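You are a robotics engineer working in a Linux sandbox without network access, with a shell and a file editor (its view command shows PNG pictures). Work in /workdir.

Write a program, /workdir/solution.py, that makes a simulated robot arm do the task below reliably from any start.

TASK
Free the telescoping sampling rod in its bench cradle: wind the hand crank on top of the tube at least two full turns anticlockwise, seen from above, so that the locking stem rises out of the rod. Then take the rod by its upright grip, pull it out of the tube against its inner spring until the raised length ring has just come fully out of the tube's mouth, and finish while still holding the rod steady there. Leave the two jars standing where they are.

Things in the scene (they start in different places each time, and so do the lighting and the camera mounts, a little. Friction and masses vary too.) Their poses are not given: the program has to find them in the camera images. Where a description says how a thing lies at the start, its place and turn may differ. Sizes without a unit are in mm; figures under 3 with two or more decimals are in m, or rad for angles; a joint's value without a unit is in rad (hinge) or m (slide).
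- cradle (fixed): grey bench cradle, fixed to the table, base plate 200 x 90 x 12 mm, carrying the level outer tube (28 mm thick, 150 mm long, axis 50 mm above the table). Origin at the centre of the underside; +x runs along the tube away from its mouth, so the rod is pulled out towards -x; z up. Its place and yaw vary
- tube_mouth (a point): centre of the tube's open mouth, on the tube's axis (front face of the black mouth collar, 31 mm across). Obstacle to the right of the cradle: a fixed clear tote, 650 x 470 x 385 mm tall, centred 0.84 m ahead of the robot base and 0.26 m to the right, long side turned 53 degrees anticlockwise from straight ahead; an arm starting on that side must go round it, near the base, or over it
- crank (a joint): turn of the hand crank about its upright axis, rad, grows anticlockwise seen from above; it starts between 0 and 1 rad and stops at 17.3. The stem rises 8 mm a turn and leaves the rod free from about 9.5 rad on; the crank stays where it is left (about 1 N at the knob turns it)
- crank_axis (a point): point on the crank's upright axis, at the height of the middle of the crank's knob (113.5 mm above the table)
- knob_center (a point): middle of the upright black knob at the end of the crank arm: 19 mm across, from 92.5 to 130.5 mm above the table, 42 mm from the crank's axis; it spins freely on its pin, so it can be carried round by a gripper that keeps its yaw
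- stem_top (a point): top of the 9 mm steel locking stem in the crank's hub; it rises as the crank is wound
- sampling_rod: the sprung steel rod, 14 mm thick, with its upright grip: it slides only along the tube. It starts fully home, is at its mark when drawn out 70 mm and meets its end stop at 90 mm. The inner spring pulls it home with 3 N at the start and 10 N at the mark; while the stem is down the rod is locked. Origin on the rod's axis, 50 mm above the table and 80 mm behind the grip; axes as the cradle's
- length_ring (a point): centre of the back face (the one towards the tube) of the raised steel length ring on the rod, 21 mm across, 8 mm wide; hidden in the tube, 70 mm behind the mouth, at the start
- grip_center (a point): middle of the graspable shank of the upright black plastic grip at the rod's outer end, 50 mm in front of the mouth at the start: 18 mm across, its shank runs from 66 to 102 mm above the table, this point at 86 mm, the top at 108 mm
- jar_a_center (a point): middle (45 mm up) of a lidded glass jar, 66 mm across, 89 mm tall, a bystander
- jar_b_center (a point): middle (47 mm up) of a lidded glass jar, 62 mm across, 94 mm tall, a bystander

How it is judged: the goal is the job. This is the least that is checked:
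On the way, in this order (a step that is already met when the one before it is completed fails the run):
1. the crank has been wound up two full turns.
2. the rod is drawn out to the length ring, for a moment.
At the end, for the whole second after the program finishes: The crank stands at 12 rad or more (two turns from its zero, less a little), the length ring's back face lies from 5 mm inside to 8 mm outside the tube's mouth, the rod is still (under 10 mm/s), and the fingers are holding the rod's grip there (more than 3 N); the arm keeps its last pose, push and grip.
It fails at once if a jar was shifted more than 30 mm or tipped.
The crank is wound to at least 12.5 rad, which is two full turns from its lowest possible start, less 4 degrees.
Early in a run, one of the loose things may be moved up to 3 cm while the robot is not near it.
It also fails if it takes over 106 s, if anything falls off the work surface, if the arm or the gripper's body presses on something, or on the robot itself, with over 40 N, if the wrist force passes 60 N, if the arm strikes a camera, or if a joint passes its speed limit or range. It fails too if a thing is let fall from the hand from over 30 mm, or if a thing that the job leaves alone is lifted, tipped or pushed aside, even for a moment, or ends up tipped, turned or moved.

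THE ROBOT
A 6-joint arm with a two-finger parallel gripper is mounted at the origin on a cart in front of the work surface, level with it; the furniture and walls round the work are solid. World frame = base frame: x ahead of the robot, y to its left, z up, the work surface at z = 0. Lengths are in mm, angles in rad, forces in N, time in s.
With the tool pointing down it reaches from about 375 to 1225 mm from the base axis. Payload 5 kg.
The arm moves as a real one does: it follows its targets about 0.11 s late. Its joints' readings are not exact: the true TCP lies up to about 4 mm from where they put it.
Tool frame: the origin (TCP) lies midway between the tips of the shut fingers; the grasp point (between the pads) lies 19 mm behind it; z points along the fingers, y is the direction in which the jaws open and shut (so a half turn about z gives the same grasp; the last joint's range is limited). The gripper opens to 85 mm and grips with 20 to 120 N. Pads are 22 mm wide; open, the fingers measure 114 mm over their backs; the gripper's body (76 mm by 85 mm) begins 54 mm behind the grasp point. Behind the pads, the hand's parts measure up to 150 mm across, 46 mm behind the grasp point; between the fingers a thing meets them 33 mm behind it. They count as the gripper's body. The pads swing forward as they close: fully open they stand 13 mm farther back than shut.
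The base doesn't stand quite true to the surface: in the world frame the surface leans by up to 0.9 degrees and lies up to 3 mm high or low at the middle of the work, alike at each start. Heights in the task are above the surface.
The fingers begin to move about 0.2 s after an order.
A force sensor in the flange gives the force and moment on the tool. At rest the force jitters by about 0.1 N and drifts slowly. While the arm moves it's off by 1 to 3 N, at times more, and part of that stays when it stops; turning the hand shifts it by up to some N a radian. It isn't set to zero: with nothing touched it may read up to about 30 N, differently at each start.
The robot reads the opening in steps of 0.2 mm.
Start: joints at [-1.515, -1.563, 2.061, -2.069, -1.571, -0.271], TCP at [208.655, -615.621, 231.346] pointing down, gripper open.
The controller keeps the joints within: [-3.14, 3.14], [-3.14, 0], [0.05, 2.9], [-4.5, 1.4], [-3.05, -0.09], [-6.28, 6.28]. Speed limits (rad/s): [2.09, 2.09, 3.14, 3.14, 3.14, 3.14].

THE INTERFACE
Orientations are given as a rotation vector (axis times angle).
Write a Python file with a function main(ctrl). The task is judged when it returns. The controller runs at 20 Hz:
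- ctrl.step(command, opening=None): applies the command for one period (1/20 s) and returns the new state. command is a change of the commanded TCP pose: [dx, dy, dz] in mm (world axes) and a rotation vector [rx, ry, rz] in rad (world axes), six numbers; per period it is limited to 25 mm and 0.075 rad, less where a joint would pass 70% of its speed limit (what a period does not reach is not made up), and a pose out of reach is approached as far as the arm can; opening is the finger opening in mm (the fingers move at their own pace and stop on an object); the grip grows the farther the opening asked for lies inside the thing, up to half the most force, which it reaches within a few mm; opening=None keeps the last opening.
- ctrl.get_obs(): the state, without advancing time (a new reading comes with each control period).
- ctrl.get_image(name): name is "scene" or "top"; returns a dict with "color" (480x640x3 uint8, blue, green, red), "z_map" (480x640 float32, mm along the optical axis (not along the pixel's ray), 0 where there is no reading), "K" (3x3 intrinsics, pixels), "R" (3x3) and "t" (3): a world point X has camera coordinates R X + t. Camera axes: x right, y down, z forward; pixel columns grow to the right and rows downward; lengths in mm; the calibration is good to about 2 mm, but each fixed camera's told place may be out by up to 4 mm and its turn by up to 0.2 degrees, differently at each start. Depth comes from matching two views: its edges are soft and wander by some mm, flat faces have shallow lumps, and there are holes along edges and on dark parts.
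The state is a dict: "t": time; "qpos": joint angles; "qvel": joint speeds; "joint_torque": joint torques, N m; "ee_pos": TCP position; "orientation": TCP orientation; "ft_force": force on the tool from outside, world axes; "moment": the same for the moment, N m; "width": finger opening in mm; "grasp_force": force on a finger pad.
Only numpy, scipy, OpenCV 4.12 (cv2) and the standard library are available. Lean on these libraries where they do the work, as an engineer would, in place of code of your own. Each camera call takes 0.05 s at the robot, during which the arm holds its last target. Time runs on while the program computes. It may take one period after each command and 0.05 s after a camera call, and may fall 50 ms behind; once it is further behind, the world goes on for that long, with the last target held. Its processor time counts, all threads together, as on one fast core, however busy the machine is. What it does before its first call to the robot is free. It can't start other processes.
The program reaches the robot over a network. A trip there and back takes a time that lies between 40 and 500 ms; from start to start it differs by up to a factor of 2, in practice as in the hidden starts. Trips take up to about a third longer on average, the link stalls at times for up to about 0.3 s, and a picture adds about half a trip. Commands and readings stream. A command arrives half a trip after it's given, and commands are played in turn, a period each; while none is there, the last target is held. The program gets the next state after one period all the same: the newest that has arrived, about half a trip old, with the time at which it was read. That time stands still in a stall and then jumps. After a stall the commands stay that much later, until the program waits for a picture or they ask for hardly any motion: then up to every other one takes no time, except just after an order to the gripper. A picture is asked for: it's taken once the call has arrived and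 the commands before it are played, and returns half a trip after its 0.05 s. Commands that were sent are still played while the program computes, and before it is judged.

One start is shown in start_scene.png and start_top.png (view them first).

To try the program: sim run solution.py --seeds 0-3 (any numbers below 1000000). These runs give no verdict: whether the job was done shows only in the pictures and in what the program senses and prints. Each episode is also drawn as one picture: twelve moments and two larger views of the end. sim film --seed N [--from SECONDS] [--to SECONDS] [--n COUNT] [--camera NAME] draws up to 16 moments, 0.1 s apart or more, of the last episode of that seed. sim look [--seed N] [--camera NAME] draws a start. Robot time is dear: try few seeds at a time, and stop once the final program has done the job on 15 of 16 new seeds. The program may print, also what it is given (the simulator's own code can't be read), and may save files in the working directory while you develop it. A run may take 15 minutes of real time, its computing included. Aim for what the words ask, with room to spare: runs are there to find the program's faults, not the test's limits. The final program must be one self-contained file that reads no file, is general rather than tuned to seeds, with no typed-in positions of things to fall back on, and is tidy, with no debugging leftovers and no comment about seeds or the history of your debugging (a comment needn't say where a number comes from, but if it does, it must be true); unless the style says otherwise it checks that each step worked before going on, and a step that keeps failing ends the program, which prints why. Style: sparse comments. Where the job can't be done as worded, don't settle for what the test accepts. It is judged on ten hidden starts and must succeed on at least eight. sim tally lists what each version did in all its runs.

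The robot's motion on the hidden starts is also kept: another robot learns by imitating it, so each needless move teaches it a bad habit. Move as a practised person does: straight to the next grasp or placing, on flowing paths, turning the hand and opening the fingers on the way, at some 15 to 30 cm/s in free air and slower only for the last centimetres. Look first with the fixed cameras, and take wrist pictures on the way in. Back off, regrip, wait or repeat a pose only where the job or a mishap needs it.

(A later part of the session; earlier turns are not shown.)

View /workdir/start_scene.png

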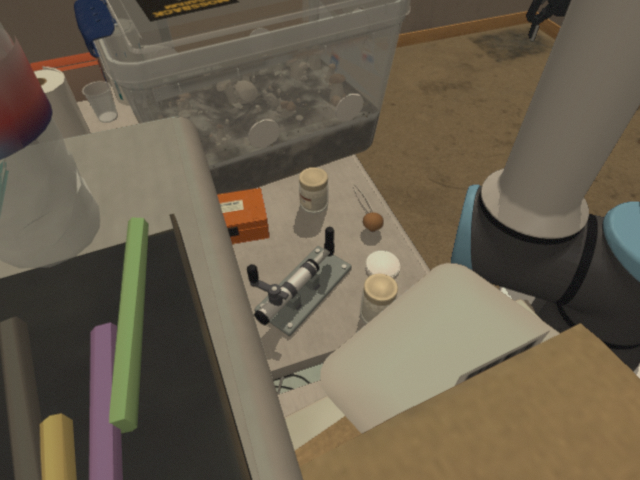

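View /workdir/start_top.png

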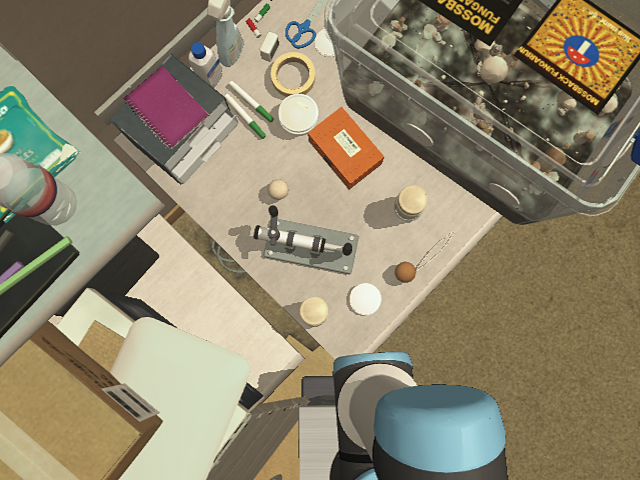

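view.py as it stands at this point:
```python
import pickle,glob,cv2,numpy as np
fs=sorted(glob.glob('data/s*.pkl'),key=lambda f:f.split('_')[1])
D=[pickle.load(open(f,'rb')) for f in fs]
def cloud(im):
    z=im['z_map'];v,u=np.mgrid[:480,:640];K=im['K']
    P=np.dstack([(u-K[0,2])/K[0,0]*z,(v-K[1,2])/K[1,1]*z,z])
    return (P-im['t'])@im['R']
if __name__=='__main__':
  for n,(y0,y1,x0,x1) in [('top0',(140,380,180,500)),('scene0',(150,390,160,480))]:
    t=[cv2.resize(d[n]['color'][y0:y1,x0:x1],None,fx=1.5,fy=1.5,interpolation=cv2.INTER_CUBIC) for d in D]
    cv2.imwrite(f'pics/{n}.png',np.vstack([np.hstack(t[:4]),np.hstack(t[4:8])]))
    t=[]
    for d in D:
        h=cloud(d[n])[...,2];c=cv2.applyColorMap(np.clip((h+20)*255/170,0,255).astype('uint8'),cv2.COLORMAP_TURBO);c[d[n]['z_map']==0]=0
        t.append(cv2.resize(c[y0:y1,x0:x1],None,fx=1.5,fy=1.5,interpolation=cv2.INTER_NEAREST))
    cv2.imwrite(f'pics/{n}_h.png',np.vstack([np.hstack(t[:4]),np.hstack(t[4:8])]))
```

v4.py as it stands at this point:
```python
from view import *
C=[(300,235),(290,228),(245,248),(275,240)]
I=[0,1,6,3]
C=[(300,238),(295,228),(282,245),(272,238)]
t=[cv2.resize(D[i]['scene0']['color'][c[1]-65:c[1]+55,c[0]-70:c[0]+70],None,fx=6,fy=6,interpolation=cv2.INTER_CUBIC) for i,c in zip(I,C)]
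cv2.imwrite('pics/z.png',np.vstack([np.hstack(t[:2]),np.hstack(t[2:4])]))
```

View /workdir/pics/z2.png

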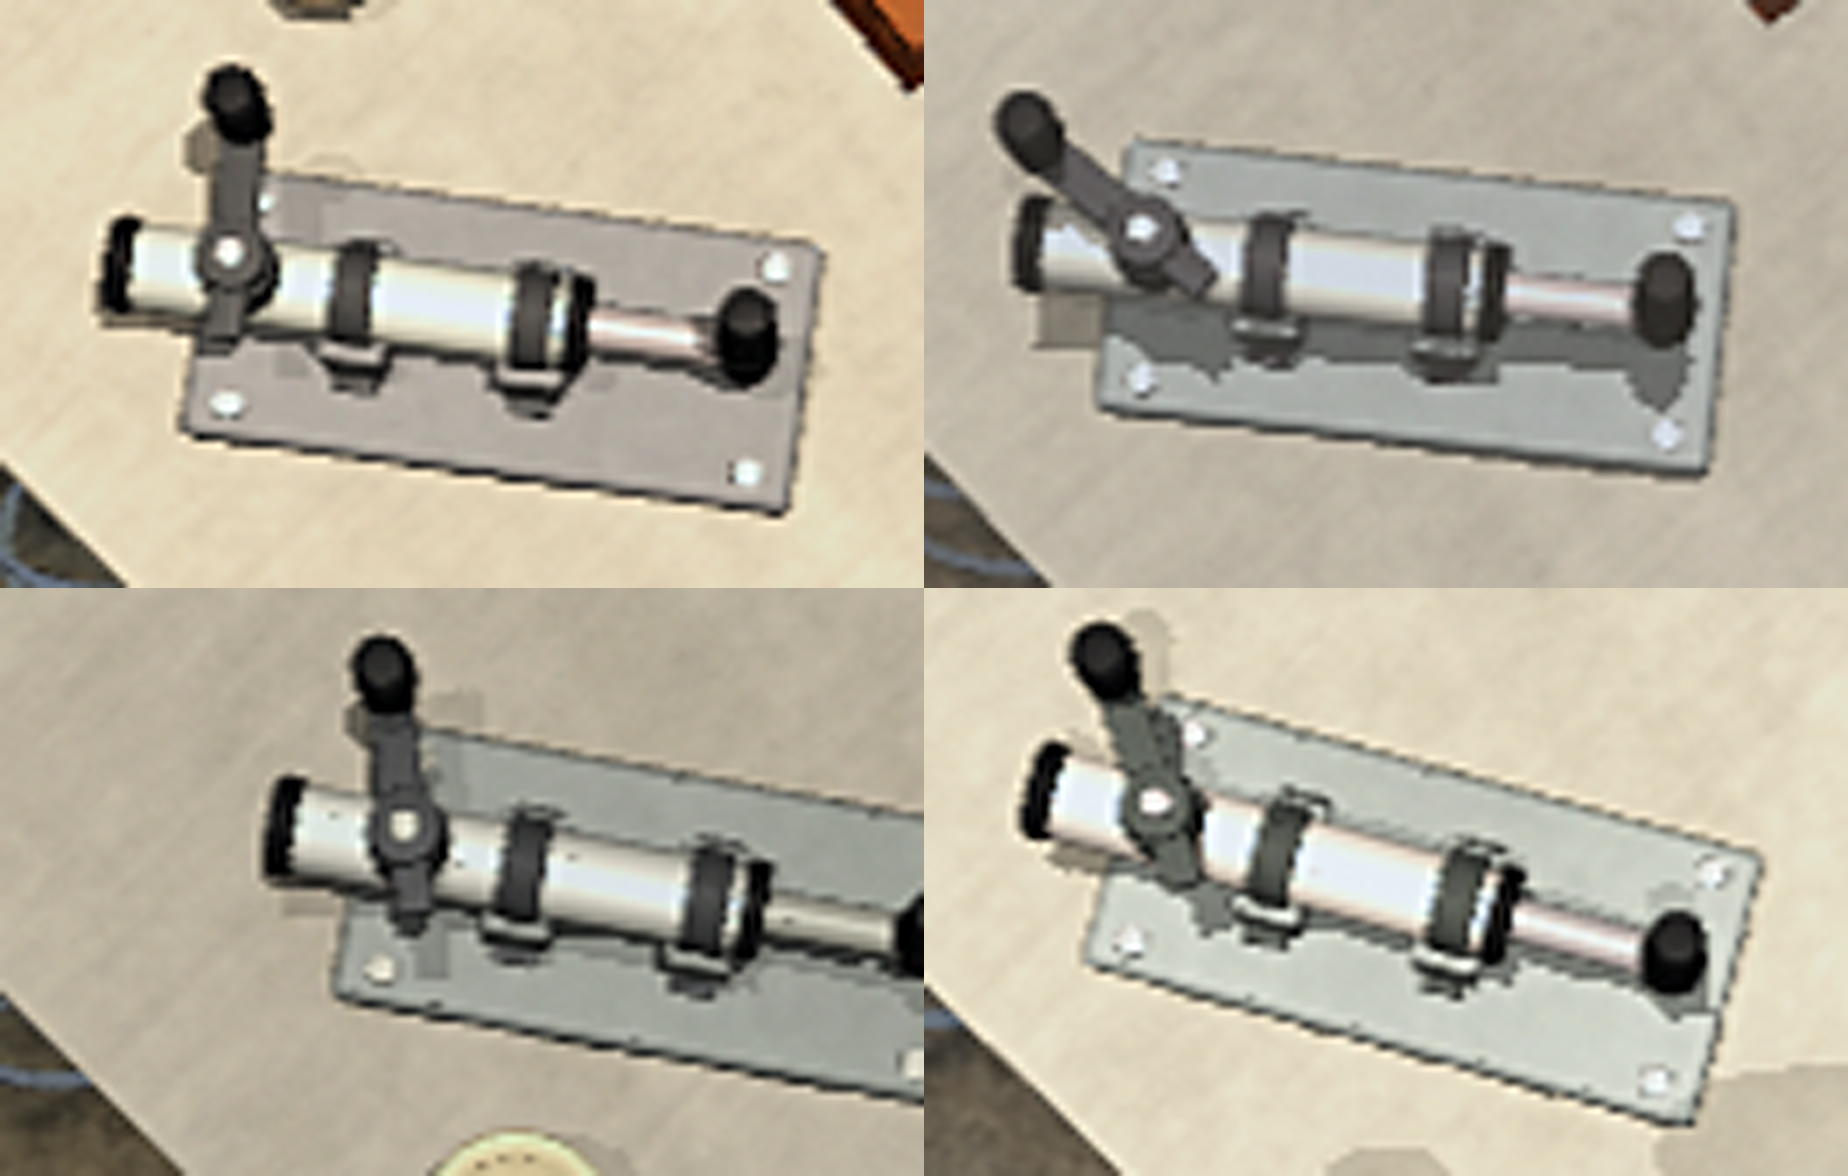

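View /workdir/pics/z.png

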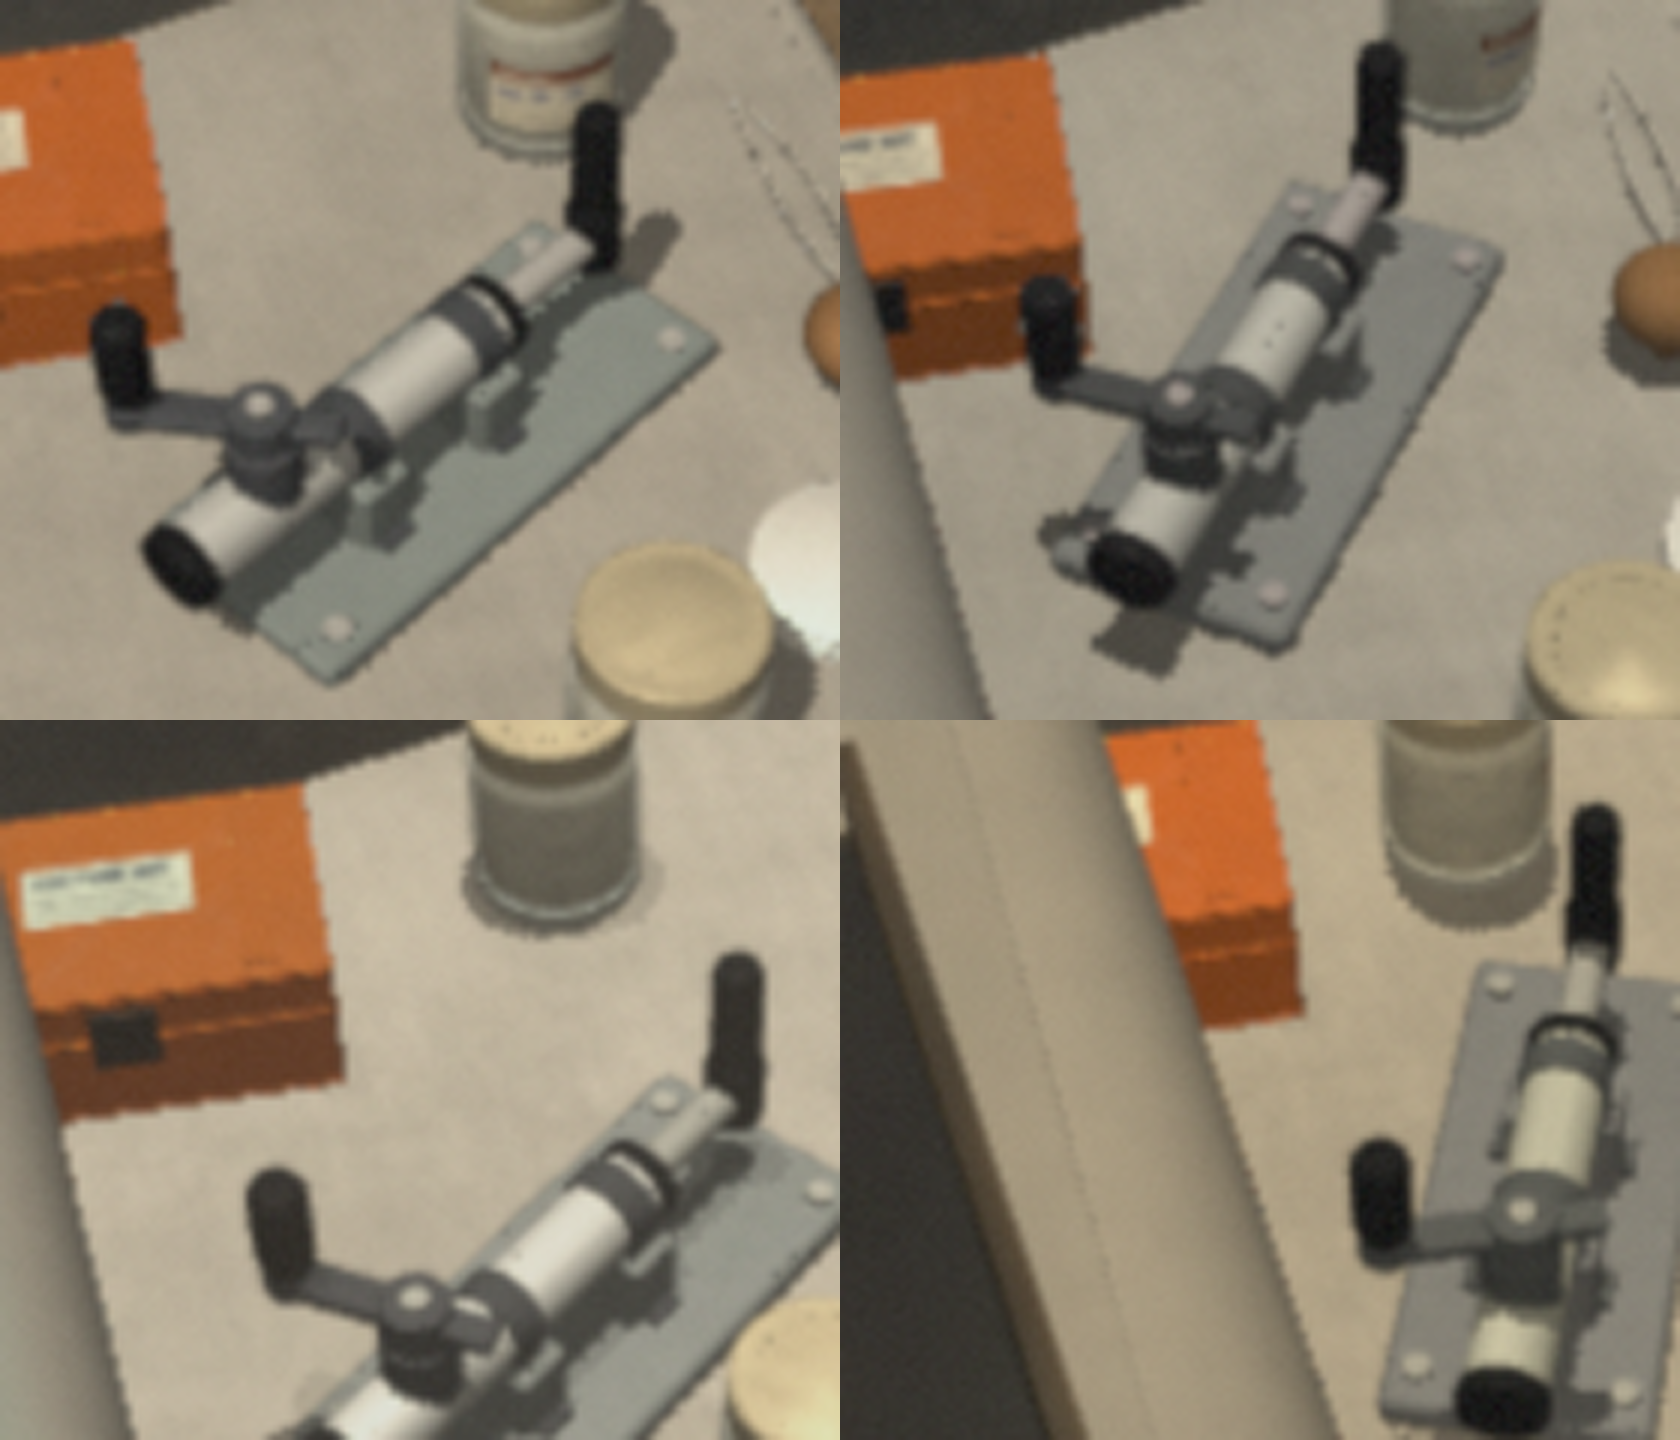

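```bash
cd /workdir; cat > per.py <<'E'
import cv2
import numpy as np
from scipy import ndimage, optimize
from scipy.spatial.transform import Rotation

cv2.setNumThreads(1)

CRANK_X, CRANK_R = 80.0, 42.0
GRIP_X = -80.0
CELL = 4.0

class Failure(Exception):
    pass

def heading(angle):
    return np.array([np.cos(angle), np.sin(angle), 0.0])

class View:
    """One picture, with the work surface as this camera sees it."""

    def __init__(self, image):
        self.K, self.R, self.t = image["K"], image["R"], image["t"]
        self.dark = -np.log(image["color"].max(axis=2).astype(np.float32) + 25)
        v, u = np.nonzero(image["z_map"])
        rays = np.c_[u, v, np.ones(len(u))] @ np.linalg.inv(self.K).T
        points = (rays * image["z_map"][v, u, None] - self.t) @ self.R
        self.points = points[np.hypot(points[:, 0], points[:, 1]) < 1000]
        self.plane = np.zeros(3)

    def fit_surface(self, near=None):
        p = self.points[np.abs(self.points[:, 2]) < 25][::5]
        if near is not None:
            p = p[np.linalg.norm(p[:, :2] - near[:2], axis=1) < 220]
        if len(p) < 200:
            raise Failure("the work surface is not in view")
        a = np.c_[p[:, :2], np.ones(len(p))]
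        self.plane = np.array([0, 0, np.median(p[:, 2])])
        for tolerance in (10, 6, 4, 3, 3):
            keep = np.abs(a @ self.plane - p[:, 2]) < tolerance
            self.plane = np.linalg.lstsq(a[keep], p[keep, 2], rcond=None)[0]

    def heights(self):
        return self.points[:, 2] - self.points[:, :2] @ self.plane[:2] - self.plane[2]

    def project(self, points):
        p = (points @ self.R.T + self.t) @ self.K.T
        return p[..., :2] / p[..., 2:]

def frame(pose, plane):
    """Origin and axes of a cradle at (x, y, yaw) on the plane z = ax + by + c."""
    up = np.array([-plane[0], -plane[1], 1.0])
    up /= np.linalg.norm(up)
    side = np.cross(up, heading(pose[2]))
    side /= np.linalg.norm(side)
    origin = np.array([pose[0], pose[1], plane @ [pose[0], pose[1], 1]])
    return origin, np.c_[np.cross(side, up), side, up]

def place(points, pose, plane):
    origin, axes = frame(pose, plane)
    return origin + np.asarray(points) @ axes.T

def knob_at(angle, height):
    return np.array([CRANK_X, 0, height]) + CRANK_R * heading(angle - np.pi / 2)

def cylinder(a, b, radius):
    a, b = np.array(a, float), np.array(b, float)
    u = np.cross(b - a, [0, 1, 0])
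    u /= np.linalg.norm(u)
    turn = np.linspace(0, 2 * np.pi, 20, endpoint=False)[:, None]
    ring = radius * (np.cos(turn) * u + np.sin(turn) * [0, 1, 0])
    return np.r_[a + ring, b + ring]

def landmarks(crank):
    """Convex parts of the cradle, each with +1 if it is dark and -1 if bright."""
    return {
        "grip": (cylinder([GRIP_X, 0, 41], [GRIP_X, 0, 105], 9.5), 1),
        "collar": (cylinder([-30, 0, 50], [-24, 0, 50], 15.5), 1),
        "cap": (cylinder([116, 0, 50], [122, 0, 50], 15.5), 1),
        "stem": (cylinder([CRANK_X, 0, 97], [CRANK_X, 0, 98], 4.5), -1),
        "knob": (cylinder(knob_at(crank, 95), knob_at(crank, 128), 9.5), 1),
    }

def match_outline(view, points, sign, reach):
    """Pixel shift that best lays a part's outline on the picture, and the contrast there."""
    pixels = view.project(points)
    corner = np.floor(pixels.min(axis=0)).astype(int) - 3
    size = np.ceil(pixels.max(axis=0)).astype(int) + 4 - corner
    fine = np.zeros(size[::-1] * 8, np.uint8)
    cv2.fillConvexPoly(fine, cv2.convexHull(np.int32(np.round((pixels - corner) * 8 + 3.5))), 1)
    disc = cv2.getStructuringElement(cv2.MORPH_ELLIPSE, (25, 25))
    inner, outer = fine - cv2.erode(fine, disc), cv2.dilate(fine, disc) - fine
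    kernel = np.float32(inner / inner.sum() - outer / outer.sum())
    kernel = sign * 64 * cv2.resize(kernel, tuple(size), interpolation=cv2.INTER_AREA)
    patch = cv2.getRectSubPix(view.dark, tuple(size + 2 * reach), tuple(corner + (size - 1) / 2))
    score = cv2.matchTemplate(patch, kernel, cv2.TM_CCORR)
    grid = np.mgrid[0:2 * reach:0.1, 0:2 * reach:0.1]
    score = ndimage.map_coordinates(score, grid, mode="nearest")
    row, col = np.unravel_index(score.argmax(), score.shape)
    return np.array([col, row]) * 0.1 - reach, score.max()

def rough_pose(view):
    """Match the cradle's height profile against the height map at every yaw."""
    heights = view.heights()
    low = (heights > -15) & (heights < 150)
    corner = view.points[low, :2].min(axis=0)
    cells = tuple(np.int32((view.points[low, :2] - corner) / CELL).T)
    relief = np.zeros(np.max(cells, axis=1) + 1, np.float32)
    np.maximum.at(relief, cells, np.float32(heights[low]))
    relief = cv2.morphologyEx(relief, cv2.MORPH_CLOSE, np.ones((3, 3)))
    half = 32
    u, v = np.mgrid[-half:half + 1, -half:half + 1] * CELL
    best = (np.inf,)
    for yaw in np.radians(np.arange(0, 360, 6)):
        x, y = u * np.cos(yaw) + v * np.sin(yaw), v * np.cos(yaw) - u * np.sin(yaw)
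        model = np.select(
            [np.hypot(x - GRIP_X, y) < 10, np.hypot(x - CRANK_X, y) < 14,
             (abs(x - 45) < 77) & (abs(y) < 16), (abs(x + 55) < 25) & (abs(y) < 9), abs(x) < 100],
            [100, 92, 62, 52, 12])
        mask = (abs(x - 12) < 112) & (abs(y) < 42)
        cost = cv2.matchTemplate(relief, np.float32(model), cv2.TM_SQDIFF, mask=np.float32(mask))
        error, _, (col, row), _ = cv2.minMaxLoc(cost / mask.sum())
        best = min(best, (error, *(corner + (np.array([row, col]) + half + 0.5) * CELL), yaw))
    print('rough',np.sqrt(best[0]),best[1:])
    return np.array(best[1:])

def locate_cradle(view):
    """Returns (x, y, yaw, crank angle)."""
    view.fit_surface()
    pose = rough_pose(view)
    view.fit_surface(pose)
    angles = np.arange(-0.2, 1.25, 0.15)
    scores = [match_outline(view, place(landmarks(a)["knob"][0], pose, view.plane), 1, 3)[1] for a in angles]
    pose = np.r_[pose, angles[np.argmax(scores)]]

    def centres(p):
        return np.array([view.project(place(part, p, view.plane)).mean(axis=0)
                         for part, _ in landmarks(p[3]).values()])

    for reach in (5, 3):
        found = [match_outline(view, place(part, pose, view.plane), sign, reach)
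                 for part, sign in landmarks(pose[3]).values()]
        seen = centres(pose) + [shift for shift, _ in found]
        fit = optimize.least_squares(lambda p: (centres(p) - seen).ravel(), pose,
                                     loss="soft_l1", f_scale=0.5, x_scale=[1, 1, 0.01, 0.02], xtol=1e-4)
        pose = fit.x
    view.seen=seen; view.res=fit.fun; view.con=[c for _,c in found]
    return pose
E
cat > t1.py <<'E'
from view import D
from per import *
import time
np.set_printoptions(precision=2,suppress=True,linewidth=170)
L=[];T=[]
for i,d in enumerate(D):
  for k in '01':
    t0=time.process_time()
    v=View(d['top'+k]);p=locate_cradle(v);t1=time.process_time()-t0
    o,A=frame(p,v.plane);c=-v.R.T@v.t;loc=[]
    for (part,_),uv in zip(landmarks(p[3]).values(),v.seen):
        r=A.T@v.R.T@np.linalg.solve(v.K,[*uv,1]);cc=A.T@(c-o);m=part.mean(0)
        loc.append((cc+r*(m[2]-cc[2])/r[2]-m)[:2])
    L.append(loc)
    s=View(d['scene'+k]);s.fit_surface(p)
    print(i,p,'t %.2f'%t1,'res',abs(v.res).max().round(2),np.array(v.con),'z',(v.plane@[*p[:2],1]).round(1),(s.plane@[*p[:2],1]).round(1))
    print('    scene',[(n,*map(lambda a:np.round(a,2),match_outline(s,place(landmarks(p[3])[n][0],p,s.plane),1,8))) for n in ('grip','cap','knob')])
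  im=cv2.resize(d['top1']['color'],None,fx=5,fy=5,interpolation=cv2.INTER_CUBIC)
  for part,_ in landmarks(p[3]).values():
    cv2.polylines(im,[cv2.convexHull(np.int32(v.project(place(part,p,v.plane))*5+2.5))],True,(0,0,255))
  u=np.int32(v.project(place([15,-10,50],p,v.plane))*5);T.append(im[u[1]-170:u[1]+170,u[0]-300:u[0]+300])
print(np.mean(L,0),np.std(L,0))
cv2.imwrite('pics/z.png',np.vstack([np.hstack(T[i:i+2]) for i in (0,2,4,6)]))
E
OMP_NUM_THREADS=1 python3 t1.py
```

View /workdir/pics/z.png

```text
rough 20.760698479648077 (np.float64(519.6685391486998), np.float64(45.908996352130885), np.float64(1.2566370614359172))
0 [523.54  46.58   1.28   0.6 ] t 1.28 res 0.33 [1.1  1.03 1.29 0.6  1.04] z 2.8 -7.5
    scene [('grip', array([0.6, 1.8]), np.float32(0.46)), ('cap', array([1. , 1.5]), np.float32(0.64)), ('knob', array([1. , 2.8]), np.float32(0.45))]
rough 20.50649645681974 (np.float64(521.6607521402383), np.float64(48.006612604347424), np.float64(1.2566370614359172))
0 [523.89  46.49   1.28   0.6 ] t 1.23 res 0.31 [1.11 1.03 1.28 0.59 1.06] z 2.4 -7.5
    scene [('grip', array([0.6, 1.9]), np.float32(0.45)), ('cap', array([1.1, 1.7]), np.float32(0.64)), ('knob', array([1.1, 2.9]), np.float32(0.45))]
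rough 17.833900851780616 (np.float64(554.137591666763), np.float64(24.482153665924216), np.float64(1.6755160819145565))
1 [551.98  28.19   1.62   0.1 ] t 1.18 res 0.2 [1.04 0.89 1.15 0.6  1.03] z -2.0 -2.4
    scene [('grip', array([-1.7,  0.8]), np.float32(0.48)), ('cap', array([-1.3,  0.9]), np.float32(0.5)), ('knob', array([-1.4,  1.7]), np.float32(0.4))]
rough 19.74074136592444 (np.float64(548.7458696152337), np.float64(27.50269006191968), np.float64(1.6755160819145565))
1 [551.85  28.14   1.62   0.1 ] t 1.19 res 0.29 [1.04 0.89 1.15 0.6  1.03] z -1.9 -2.7
    scene [('grip', array([-1.7,  0.6]), np.float32(0.47)), ('cap', array([-1.3,  0.9]), np.float32(0.5)), ('knob', array([-1.4,  1.7]), np.float32(0.4))]
rough 21.548240322311123 (np.float64(566.2711368509252), np.float64(79.05945764782518), np.float64(1.2566370614359172))
2 [563.19  66.2    1.28   1.24] t 1.10 res 0.89 [0.   0.69 0.23 0.35 0.28] z 0.1 2.1
    scene [('grip', array([-3.4, -8. ]), np.float32(0.03)), ('cap', array([-1.2, -1.7]), np.float32(0.15)), ('knob', array([-4.1,  7.9]), np.float32(0.07))]
rough 20.631932524447535 (np.float64(576.4247541636067), np.float64(111.81201170786255), np.float64(1.2566370614359172))
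2 [576.08 112.42   1.23   0.8 ] t 1.09 res 0.51 [1.07 1.16 1.09 0.58 1.07] z 0.7 3.2
    scene [('grip', array([3.4, 3. ]), np.float32(0.35)), ('cap', array([-8. ,  6.1]), np.float32(0.0)), ('knob', array([-6. ,  0.5]), np.float32(0.0))]
rough 17.447655348844478 (np.float64(504.29827944221324), np.float64(81.08098587153813), np.float64(1.8849555921538759))
3 [505.09  79.22   1.88   0.31] t 1.27 res 0.21 [1.03 0.97 1.06 0.45 1.11] z -4.2 -5.0
    scene [('grip', array([-1.5, -1.3]), np.float32(0.52)), ('cap', array([-1. , -2.4]), np.float32(0.49)), ('knob', array([-1.1, -1. ]), np.float32(0.51))]
rough 16.932851652236874 (np.float64(503.8777678928426), np.float64(80.66849477490462), np.float64(1.8849555921538759))
3 [505.13  79.05   1.88   0.31] t 1.16 res 0.28 [1.03 0.98 1.07 0.45 1.09] z -4.6 -5.2
    scene [('grip', array([-1.4, -1.3]), np.float32(0.52)), ('cap', array([-1. , -2.6]), np.float32(0.49)), ('knob', array([-0.9, -1.1]), np.float32(0.51))]
rough 18.020599725880626 (np.float64(547.5947963830042), np.float64(174.53826307450072), np.float64(1.4660765716752369))
4 [545.84 175.91   1.41   0.05] t 1.23 res 0.54 [1.14 1.18 1.06 0.61 1.09] z -5.4 -0.7
    scene [('grip', array([-2. , -0.5]), np.float32(0.6)), ('cap', array([-0.4, -7. ]), np.float32(0.08)), ('knob', array([-7. , -6.9]), np.float32(0.1))]
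rough 17.667957695533897 (np.float64(548.3543373039475), np.float64(173.8892013212934), np.float64(1.4660765716752369))
4 [545.89 175.96   1.41   0.05] t 1.16 res 0.47 [1.15 1.18 1.05 0.6  1.08] z -5.1 -0.5
    scene [('grip', array([-2. , -0.4]), np.float32(0.61)), ('cap', array([2.6, 1.6]), np.float32(0.08)), ('knob', array([-6.1, -3.3]), np.float32(0.1))]
rough 19.852053412729724 (np.float64(533.4513319349049), np.float64(138.32811980039537), np.float64(1.4660765716752369))
5 [539.27 151.74   1.38   1.5 ] t 1.42 res 2.97 [0.69 0.65 0.31 0.16 0.78] z -1.5 -1.8
    scene [('grip', array([-1.8, -0.3]), np.float32(0.42)), ('cap', array([2.1, 4.2]), np.float32(0.08)), ('knob', array([-1.9, -4. ]), np.float32(0.09))]
rough 19.402993323578222 (np.float64(532.6038325539904), np.float64(137.87154898821802), np.float64(1.4660765716752369))
5 [534.32 151.71   1.45   1.13] t 1.25 res 2.57 [0.68 0.66 0.29 0.22 0.78] z -1.5 -0.9
    scene [('grip', array([-1.8,  0.4]), np.float32(0.42)), ('cap', array([-1.9,  7.9]), np.float32(0.07)), ('knob', array([-4.3, -5.5]), np.float32(0.09))]
rough 19.48931331097464 (np.float64(499.3990811983376), np.float64(99.47670876275242), np.float64(1.361356816555577))
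6 [500.56  98.69   1.37   0.3 ] t 1.27 res 0.37 [1.13 1.15 1.19 0.6  1.08] z -4.2 -6.8
    scene [('grip', array([2. , 0.3]), np.float32(0.45)), ('cap', array([ 2. , -0.4]), np.float32(0.42)), ('knob', array([2.4, 0.6]), np.float32(0.44))]
rough 18.32464234321649 (np.float64(498.72939822441305), np.float64(95.55869555144079), np.float64(1.361356816555577))
6 [500.34  98.84   1.38   0.3 ] t 1.21 res 0.34 [1.13 1.15 1.18 0.6  1.07] z -3.8 -6.6
    scene [('grip', array([2. , 0.2]), np.float32(0.45)), ('cap', array([ 1.9, -0.5]), np.float32(0.42)), ('knob', array([2.3, 0.6]), np.float32(0.44))]
rough 19.926777161419903 (np.float64(474.64546536995397), np.float64(133.3767687502043), np.float64(1.2566370614359172))
7 [474.01 133.68   1.27   0.59] t 1.18 res 0.39 [1.18 1.25 1.14 0.54 1.12] z -3.3 -2.3
    scene [('grip', array([-1.9, -1.3]), np.float32(0.41)), ('cap', array([7.9, 0.2]), np.float32(0.06)), ('knob', array([ 1.1, -1.1]), np.float32(0.07))]
rough 19.99791390055847 (np.float64(474.24344790294936), np.float64(130.06689467466742), np.float64(1.361356816555577))
7 [474.01 133.68   1.27   0.59] t 1.16 res 0.51 [1.18 1.26 1.14 0.54 1.1 ] z -3.0 -2.4
    scene [('grip', array([-1.9, -1.4]), np.float32(0.4)), ('cap', array([7.9, 0. ]), np.float32(0.07)), ('knob', array([ 0.4, -2.9]), np.float32(0.07))]
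[[-0.11 -0.01]
 [ 0.11 -0.09]
 [ 0.47 -0.36]
 [-0.17 -0.08]
 [-0.53  0.13]] [[0.5  0.46]
 [0.32 1.05]
 [0.77 1.39]
 [0.53 0.27]
 [1.67 0.44]]
```

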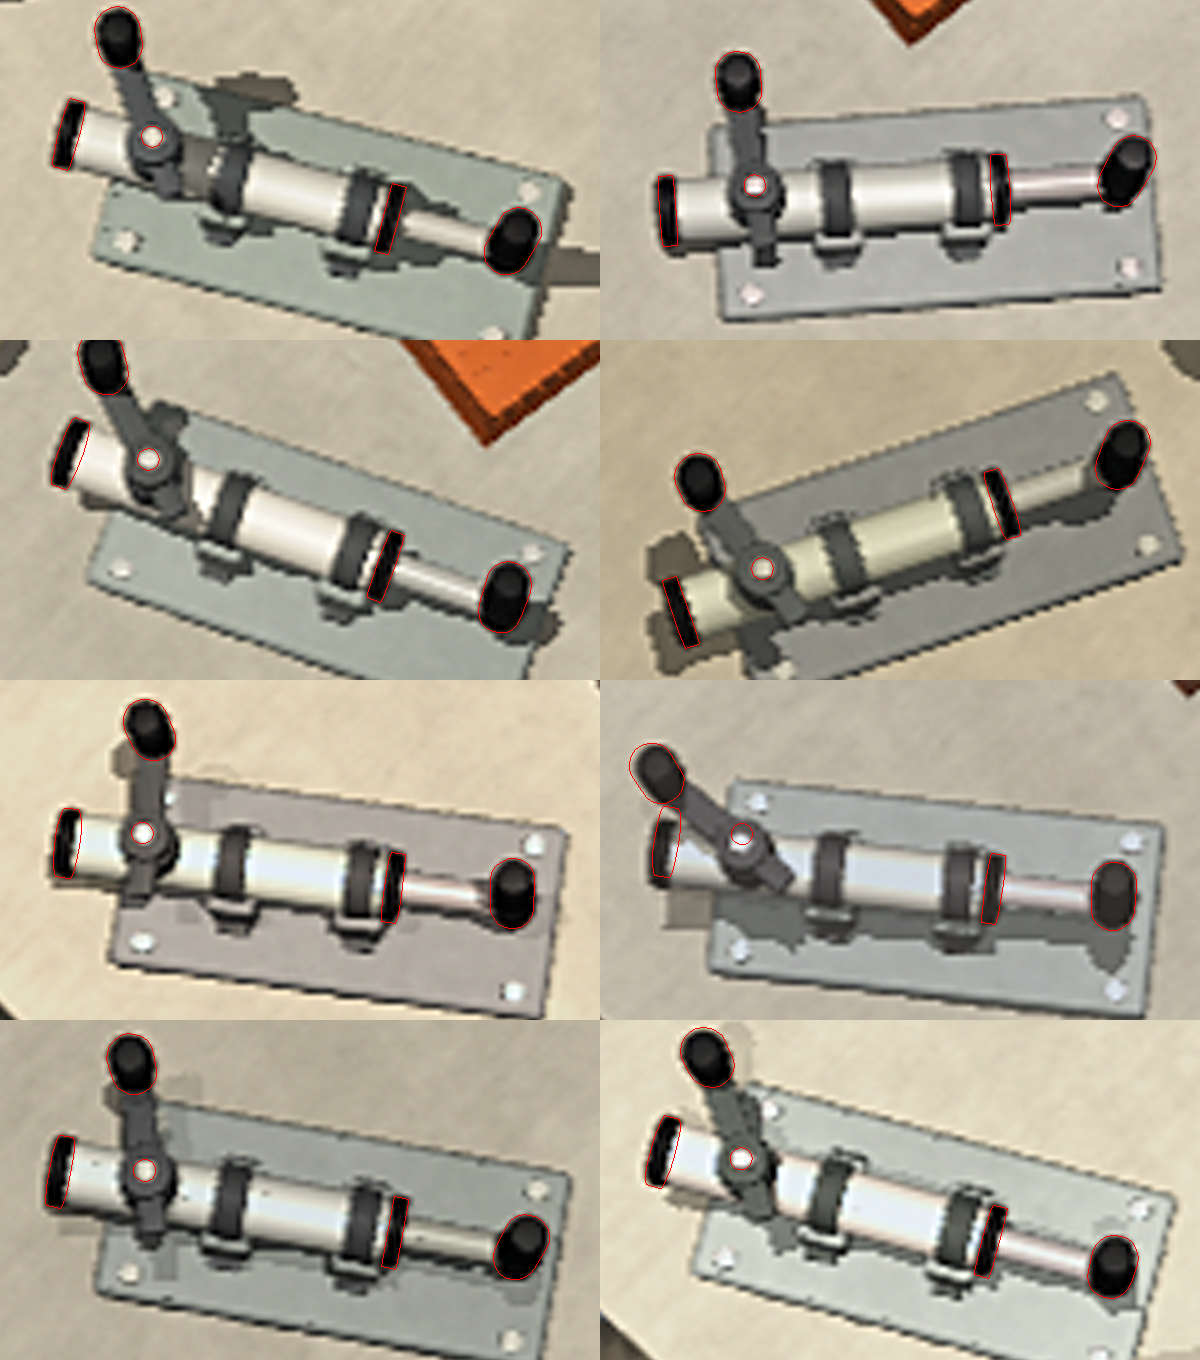

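```bash
cd /workdir; python3 - <<'E'
s=open('per.py').read()
s=s[:s.index('def match_outline')].replace('CELL = 4.0','CELL = 6.0')
s=s.replace('v, u = np.nonzero(image["z_map"])','v, u = np.nonzero(image["z_map"])')
s+='''def outline_contrast(view, points, sign, reach):
    """Contrast across a part's outline, for every shift of up to `reach` pixels."""
    pixels = view.project(points)
    corner = np.floor(pixels.min(axis=0)).astype(int) - 3
    size = np.ceil(pixels.max(axis=0)).astype(int) + 4 - corner
    fine = np.zeros(size[::-1] * 8, np.uint8)
    cv2.fillConvexPoly(fine, cv2.convexHull(np.int32(np.round((pixels - corner) * 8 + 3.5))), 1)
    disc = cv2.getStructuringElement(cv2.MORPH_ELLIPSE, (25, 25))
    inner, outer = fine - cv2.erode(fine, disc), cv2.dilate(fine, disc) - fine
    kernel = np.float32(inner / inner.sum() - outer / outer.sum())
    kernel = sign * 64 * cv2.resize(kernel, tuple(size), interpolation=cv2.INTER_AREA)
    patch = cv2.getRectSubPix(view.dark, tuple(size + 2 * reach), tuple(corner + (size - 1) / 2))
    return cv2.matchTemplate(patch, kernel, cv2.TM_CCORR)


def find_part(view, points, sign, reach):
    """Pixel at which a part's centre is seen, and the contrast of its outline there."""
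    contrast = outline_contrast(view, points, sign, reach)
    contrast = cv2.resize(contrast, None, fx=9, fy=9, interpolation=cv2.INTER_CUBIC)
    _, best, _, at = cv2.minMaxLoc(contrast)
    return view.project(points.mean(axis=0)) + (np.array(at) - 4) / 9 - reach, best


def match_relief(view):
    """Rough (x, y, yaw) of the cradle, from its height profile."""
    heights = view.heights()
    low = (heights > -15) & (heights < 150)
    corner = view.points[low, :2].min(axis=0)
    cells = tuple(np.int32((view.points[low, :2] - corner) / CELL).T)
    relief = np.zeros(np.max(cells, axis=1) + 1, np.float32)
    np.maximum.at(relief, cells, np.float32(heights[low]))
    half = 22
    u, v = np.mgrid[-half:half + 1, -half:half + 1] * CELL
    best = (np.inf,)
    for yaw in np.radians(np.arange(0, 360, 10)):
        x, y = u * np.cos(yaw) + v * np.sin(yaw), v * np.cos(yaw) - u * np.sin(yaw)
        mask = np.float32((abs(x - 12) < 118) & (abs(y) < 42))
        model = mask * np.float32(np.select(
            [np.hypot(x - GRIP_X, y) < 10, np.hypot(x - CRANK_X, y) < 14,
             (abs(x - 45) < 77) & (abs(y) < 16), (abs(x + 55) < 25) & (abs(y) < 9), abs(x) < 100],
            [100, 92, 62, 52, 12]))
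        cost = (cv2.matchTemplate(relief ** 2, mask, cv2.TM_CCORR)
                - 2 * cv2.matchTemplate(relief, model, cv2.TM_CCORR) + (model ** 2).sum())
        error, _, (col, row), _ = cv2.minMaxLoc(cost / mask.sum())
        best = min(best, (error, *(corner + (np.array([row, col]) + half + 0.5) * CELL), yaw))
    return np.array(best[1:])


def match_outlines(view, pose):
    """The pose near a rough one at which the fixed landmarks stand out most."""
    reach = 36
    shifts = np.stack(np.mgrid[-48:49:2, -48:49:2, 0:1], axis=-1).reshape(-1, 3)
    yaws = pose[2] + np.arange(-0.24, 0.25, 0.02)
    total = np.zeros((len(yaws), len(shifts)))
    for name, (part, sign) in landmarks(0).items():
        if name == "knob":
            continue
        points = place(part, pose, view.plane)
        contrast = outline_contrast(view, points, sign, reach)
        centres = np.array([place(part.mean(axis=0), [*pose[:2], yaw], view.plane) for yaw in yaws])
        at = view.project(centres[:, None] + shifts) - view.project(points.mean(axis=0)) + reach
        total += cv2.remap(contrast, np.float32(at), None, cv2.INTER_LINEAR)
    i, j = np.unravel_index(total.argmax(), total.shape)
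    return np.r_[pose[:2] + shifts[j, :2], yaws[i]]


def locate_cradle(view):
    """Returns (x, y, yaw, crank angle)."""
    view.fit_surface()
    pose = match_relief(view)
    print('rough',pose)
    view.fit_surface(pose)
    pose = match_outlines(view, pose)
    angles = np.arange(-0.1, 1.15, 0.1)
    scores = [outline_contrast(view, place(landmarks(a)["knob"][0], pose, view.plane), 1, 1).max() for a in angles]
    pose = np.r_[pose, angles[np.argmax(scores)]]
    seen, contrast = zip(*(find_part(view, place(part, pose, view.plane), sign, 3)
                           for part, sign in landmarks(pose[3]).values()))

    def misfit(p):
        centres = [part.mean(axis=0) for part, _ in landmarks(p[3]).values()]
        return (view.project(place(centres, p, view.plane)) - seen).ravel()

    fit = optimize.least_squares(misfit, pose, loss="soft_l1", f_scale=0.5, x_scale=[1, 1, 0.01, 0.02], xtol=1e-4)
    view.seen=seen; view.res=fit.fun; view.con=contrast
    return fit.x
'''
open('per.py','w').write(s)
t=open('t1.py').read().replace('match_outline(','find_part(').replace("    print('    scene'","""    for vv in (v,s):
      o,A=frame(p,vv.plane);q=(vv.points-o)@A
      m=(q[:,2]>72)&(q[:,2]<100)&(q[:,0]<-105)&(q[:,0]>-300)&(abs(q[:,1])<170)
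      m&=~((q[:,0]>-130)&(q[:,1]<-140))
      if m.sum(): print('    jar',m.sum(),np.median(q[m],0),np.percentile(q[m,:2],[3,97],axis=0).mean(0))
    if 0:print('    scene'""")
open('t1.py','w').write(t)
E
OMP_NUM_THREADS=1 python3 t1.py; time sim look --seed 1 --camera top
```

```text
rough [520.67  50.91   1.22]
0 [523.56  46.6    1.28   0.6 ] t 0.46 res 0.38 [1.11 1.06 1.3  0.57 1.03] z 2.8 -7.5
    jar 761 [-154.78  -90.78   88.94] [-204.52 -112.19]
    jar 822 [-162.17  -98.07   86.29] [-205.74 -111.72]
rough [524.66  49.01   1.22]
0 [523.87  46.53   1.28   0.59] t 0.43 res 0.26 [1.13 1.06 1.31 0.57 1.07] z 2.4 -7.5
    jar 764 [-154.58  -91.13   87.49] [-206.68 -111.47]
    jar 819 [-159.98  -96.68   86.89] [-205.6  -111.65]
rough [555.14  27.48   1.75]
1 [552.1   28.15   1.62   0.1 ] t 0.39 res 0.27 [1.06 0.9  1.13 0.62 1.02] z -2.0 -2.4
    jar 916 [-184.93  -20.13   89.29] [-214.15  -65.07]
    jar 1338 [-186.07  -43.76   88.16] [-213.29  -68.61]
rough [547.75  26.5    1.57]
1 [552.01  28.13   1.62   0.09] t 0.42 res 0.29 [1.06 0.88 1.16 0.6  1.03] z -1.9 -2.7
    jar 906 [-186.23  -21.83   89.21] [-216.12  -65.45]
    jar 1329 [-186.03  -42.63   88.13] [-213.67  -67.41]
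rough [577.27 114.06   1.22]
2 [576.04 112.34   1.23   0.8 ] t 0.43 res 0.58 [1.07 1.15 1.08 0.59 1.07] z 0.6 3.0
    jar 761 [-177.86 -113.87   89.61] [-219.12 -124.63]
    jar 898 [-189.93 -119.26   89.36] [-219.48 -121.88]
rough [575.42 110.81   1.22]
2 [576.03 112.44   1.22   0.8 ] t 0.38 res 0.56 [1.06 1.17 1.09 0.6  1.07] z 0.7 3.2
    jar 726 [-178.49 -115.12   89.45] [-219.51 -126.79]
    jar 901 [-190.24 -117.15   89.19] [-219.31 -121.3 ]
rough [501.3   82.08   1.92]
3 [505.03  79.27   1.88   0.31] t 0.43 res 0.23 [1.05 0.97 1.04 0.47 1.12] z -4.2 -5.0
    jar 880 [-179.86  -64.48   87.29] [-219.02  -97.66]
    jar 1079 [-217.56  -77.35   85.98] [-220.25 -101.48]
rough [500.88  79.67   1.92]
3 [505.2   79.07   1.88   0.31] t 0.42 res 0.18 [1.05 0.98 1.05 0.47 1.12] z -4.6 -5.2
    jar 909 [-178.57  -65.64   87.12] [-217.4   -97.13]
    jar 1089 [-218.38  -78.27   86.03] [-220.27 -101.83]
rough [546.59 171.54   1.4 ]
4 [545.78 175.94   1.41   0.05] t 0.41 res 0.61 [1.12 1.16 1.07 0.59 1.09] z -5.4 -0.7
    jar 523 [-257.37 -112.41   90.34] [-258.1  -113.66]
    jar 484 [-247.87 -116.52   89.6 ] [-256.01 -122.8 ]
rough [547.35 172.89   1.4 ]
4 [545.7  175.97   1.41   0.05] t 0.37 res 0.54 [1.11 1.17 1.04 0.62 1.09] z -5.1 -0.5
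    jar 502 [-254.79 -113.1    91.02] [-254.91 -114.98]
    jar 492 [-246.56 -116.23   89.88] [-255.35 -121.5 ]
rough [534.45  93.33   1.57]
5 [530.99 103.07   1.51   0.89] t 0.43 res 2.45 [0.01 0.37 0.2  0.32 0.04] z -2.1 -2.5
    jar 771 [-204.93  -37.36   84.41] [-231.83  -82.67]
    jar 759 [-209.81  -48.23   86.73] [-233.72  -88.25]
rough [533.6   92.87   1.57]
5 [534.75 102.67   1.56   0.84] t 0.42 res 3.48 [0.01 0.35 0.2  0.32 0.04] z -1.9 -1.6
    jar 849 [-208.52  -24.85   83.93] [-231.85  -75.5 ]
    jar 857 [-215.31  -40.84   87.58] [-234.08  -81.6 ]
rough [500.4   96.48   1.4 ]
6 [500.61  98.61   1.38   0.3 ] t 0.42 res 0.39 [1.14 1.14 1.19 0.6  1.08] z -4.2 -6.8
    jar 576 [-162.09 -143.06   87.04] [-162.96 -143.19]
    jar 503 [-159.44 -136.85   87.23] [-165.18 -139.38]
rough [499.73  96.56   1.4 ]
6 [500.44  98.75   1.38   0.3 ] t 0.40 res 0.35 [1.15 1.16 1.18 0.6  1.09] z -3.8 -6.6
    jar 555 [-160.88 -142.67   86.21] [-161.88 -143.54]
    jar 504 [-158.68 -136.35   87.4 ] [-165.15 -138.81]
rough [459.65  66.38   1.4 ]
7 [461.08  87.3    1.26   1.13] t 0.49 res 2.93 [0.   0.61 0.44 0.33 0.11] z -4.4 -2.9
    jar 106 [-139.5  -160.94   93.23] [-142.15 -159.91]
    jar 45 [-135.77 -161.03   90.89] [-173.7   -72.33]
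rough [477.24 133.07   1.4 ]
7 [473.96 133.69   1.27   0.59] t 0.42 res 0.48 [1.16 1.23 1.16 0.54 1.12] z -2.9 -2.4
    jar 211 [-178.13 -160.68   92.93] [-177.97 -159.83]
    jar 151 [-172.89 -163.74   87.73] [-175.6  -163.63]
[[-0.78  0.18]
 [ 0.21 -0.2 ]
 [ 1.54 -0.18]
 [-0.41 -0.15]
 [ 0.08  0.31]] [[1.78 0.58]
 [0.54 1.35]
 [2.07 2.49]
 [0.33 0.35]
 [1.52 0.45]]
picture: /workdir/pics/look_1.png

real	0m3.412s
user	0m0.070s
sys	0m0.019s
```

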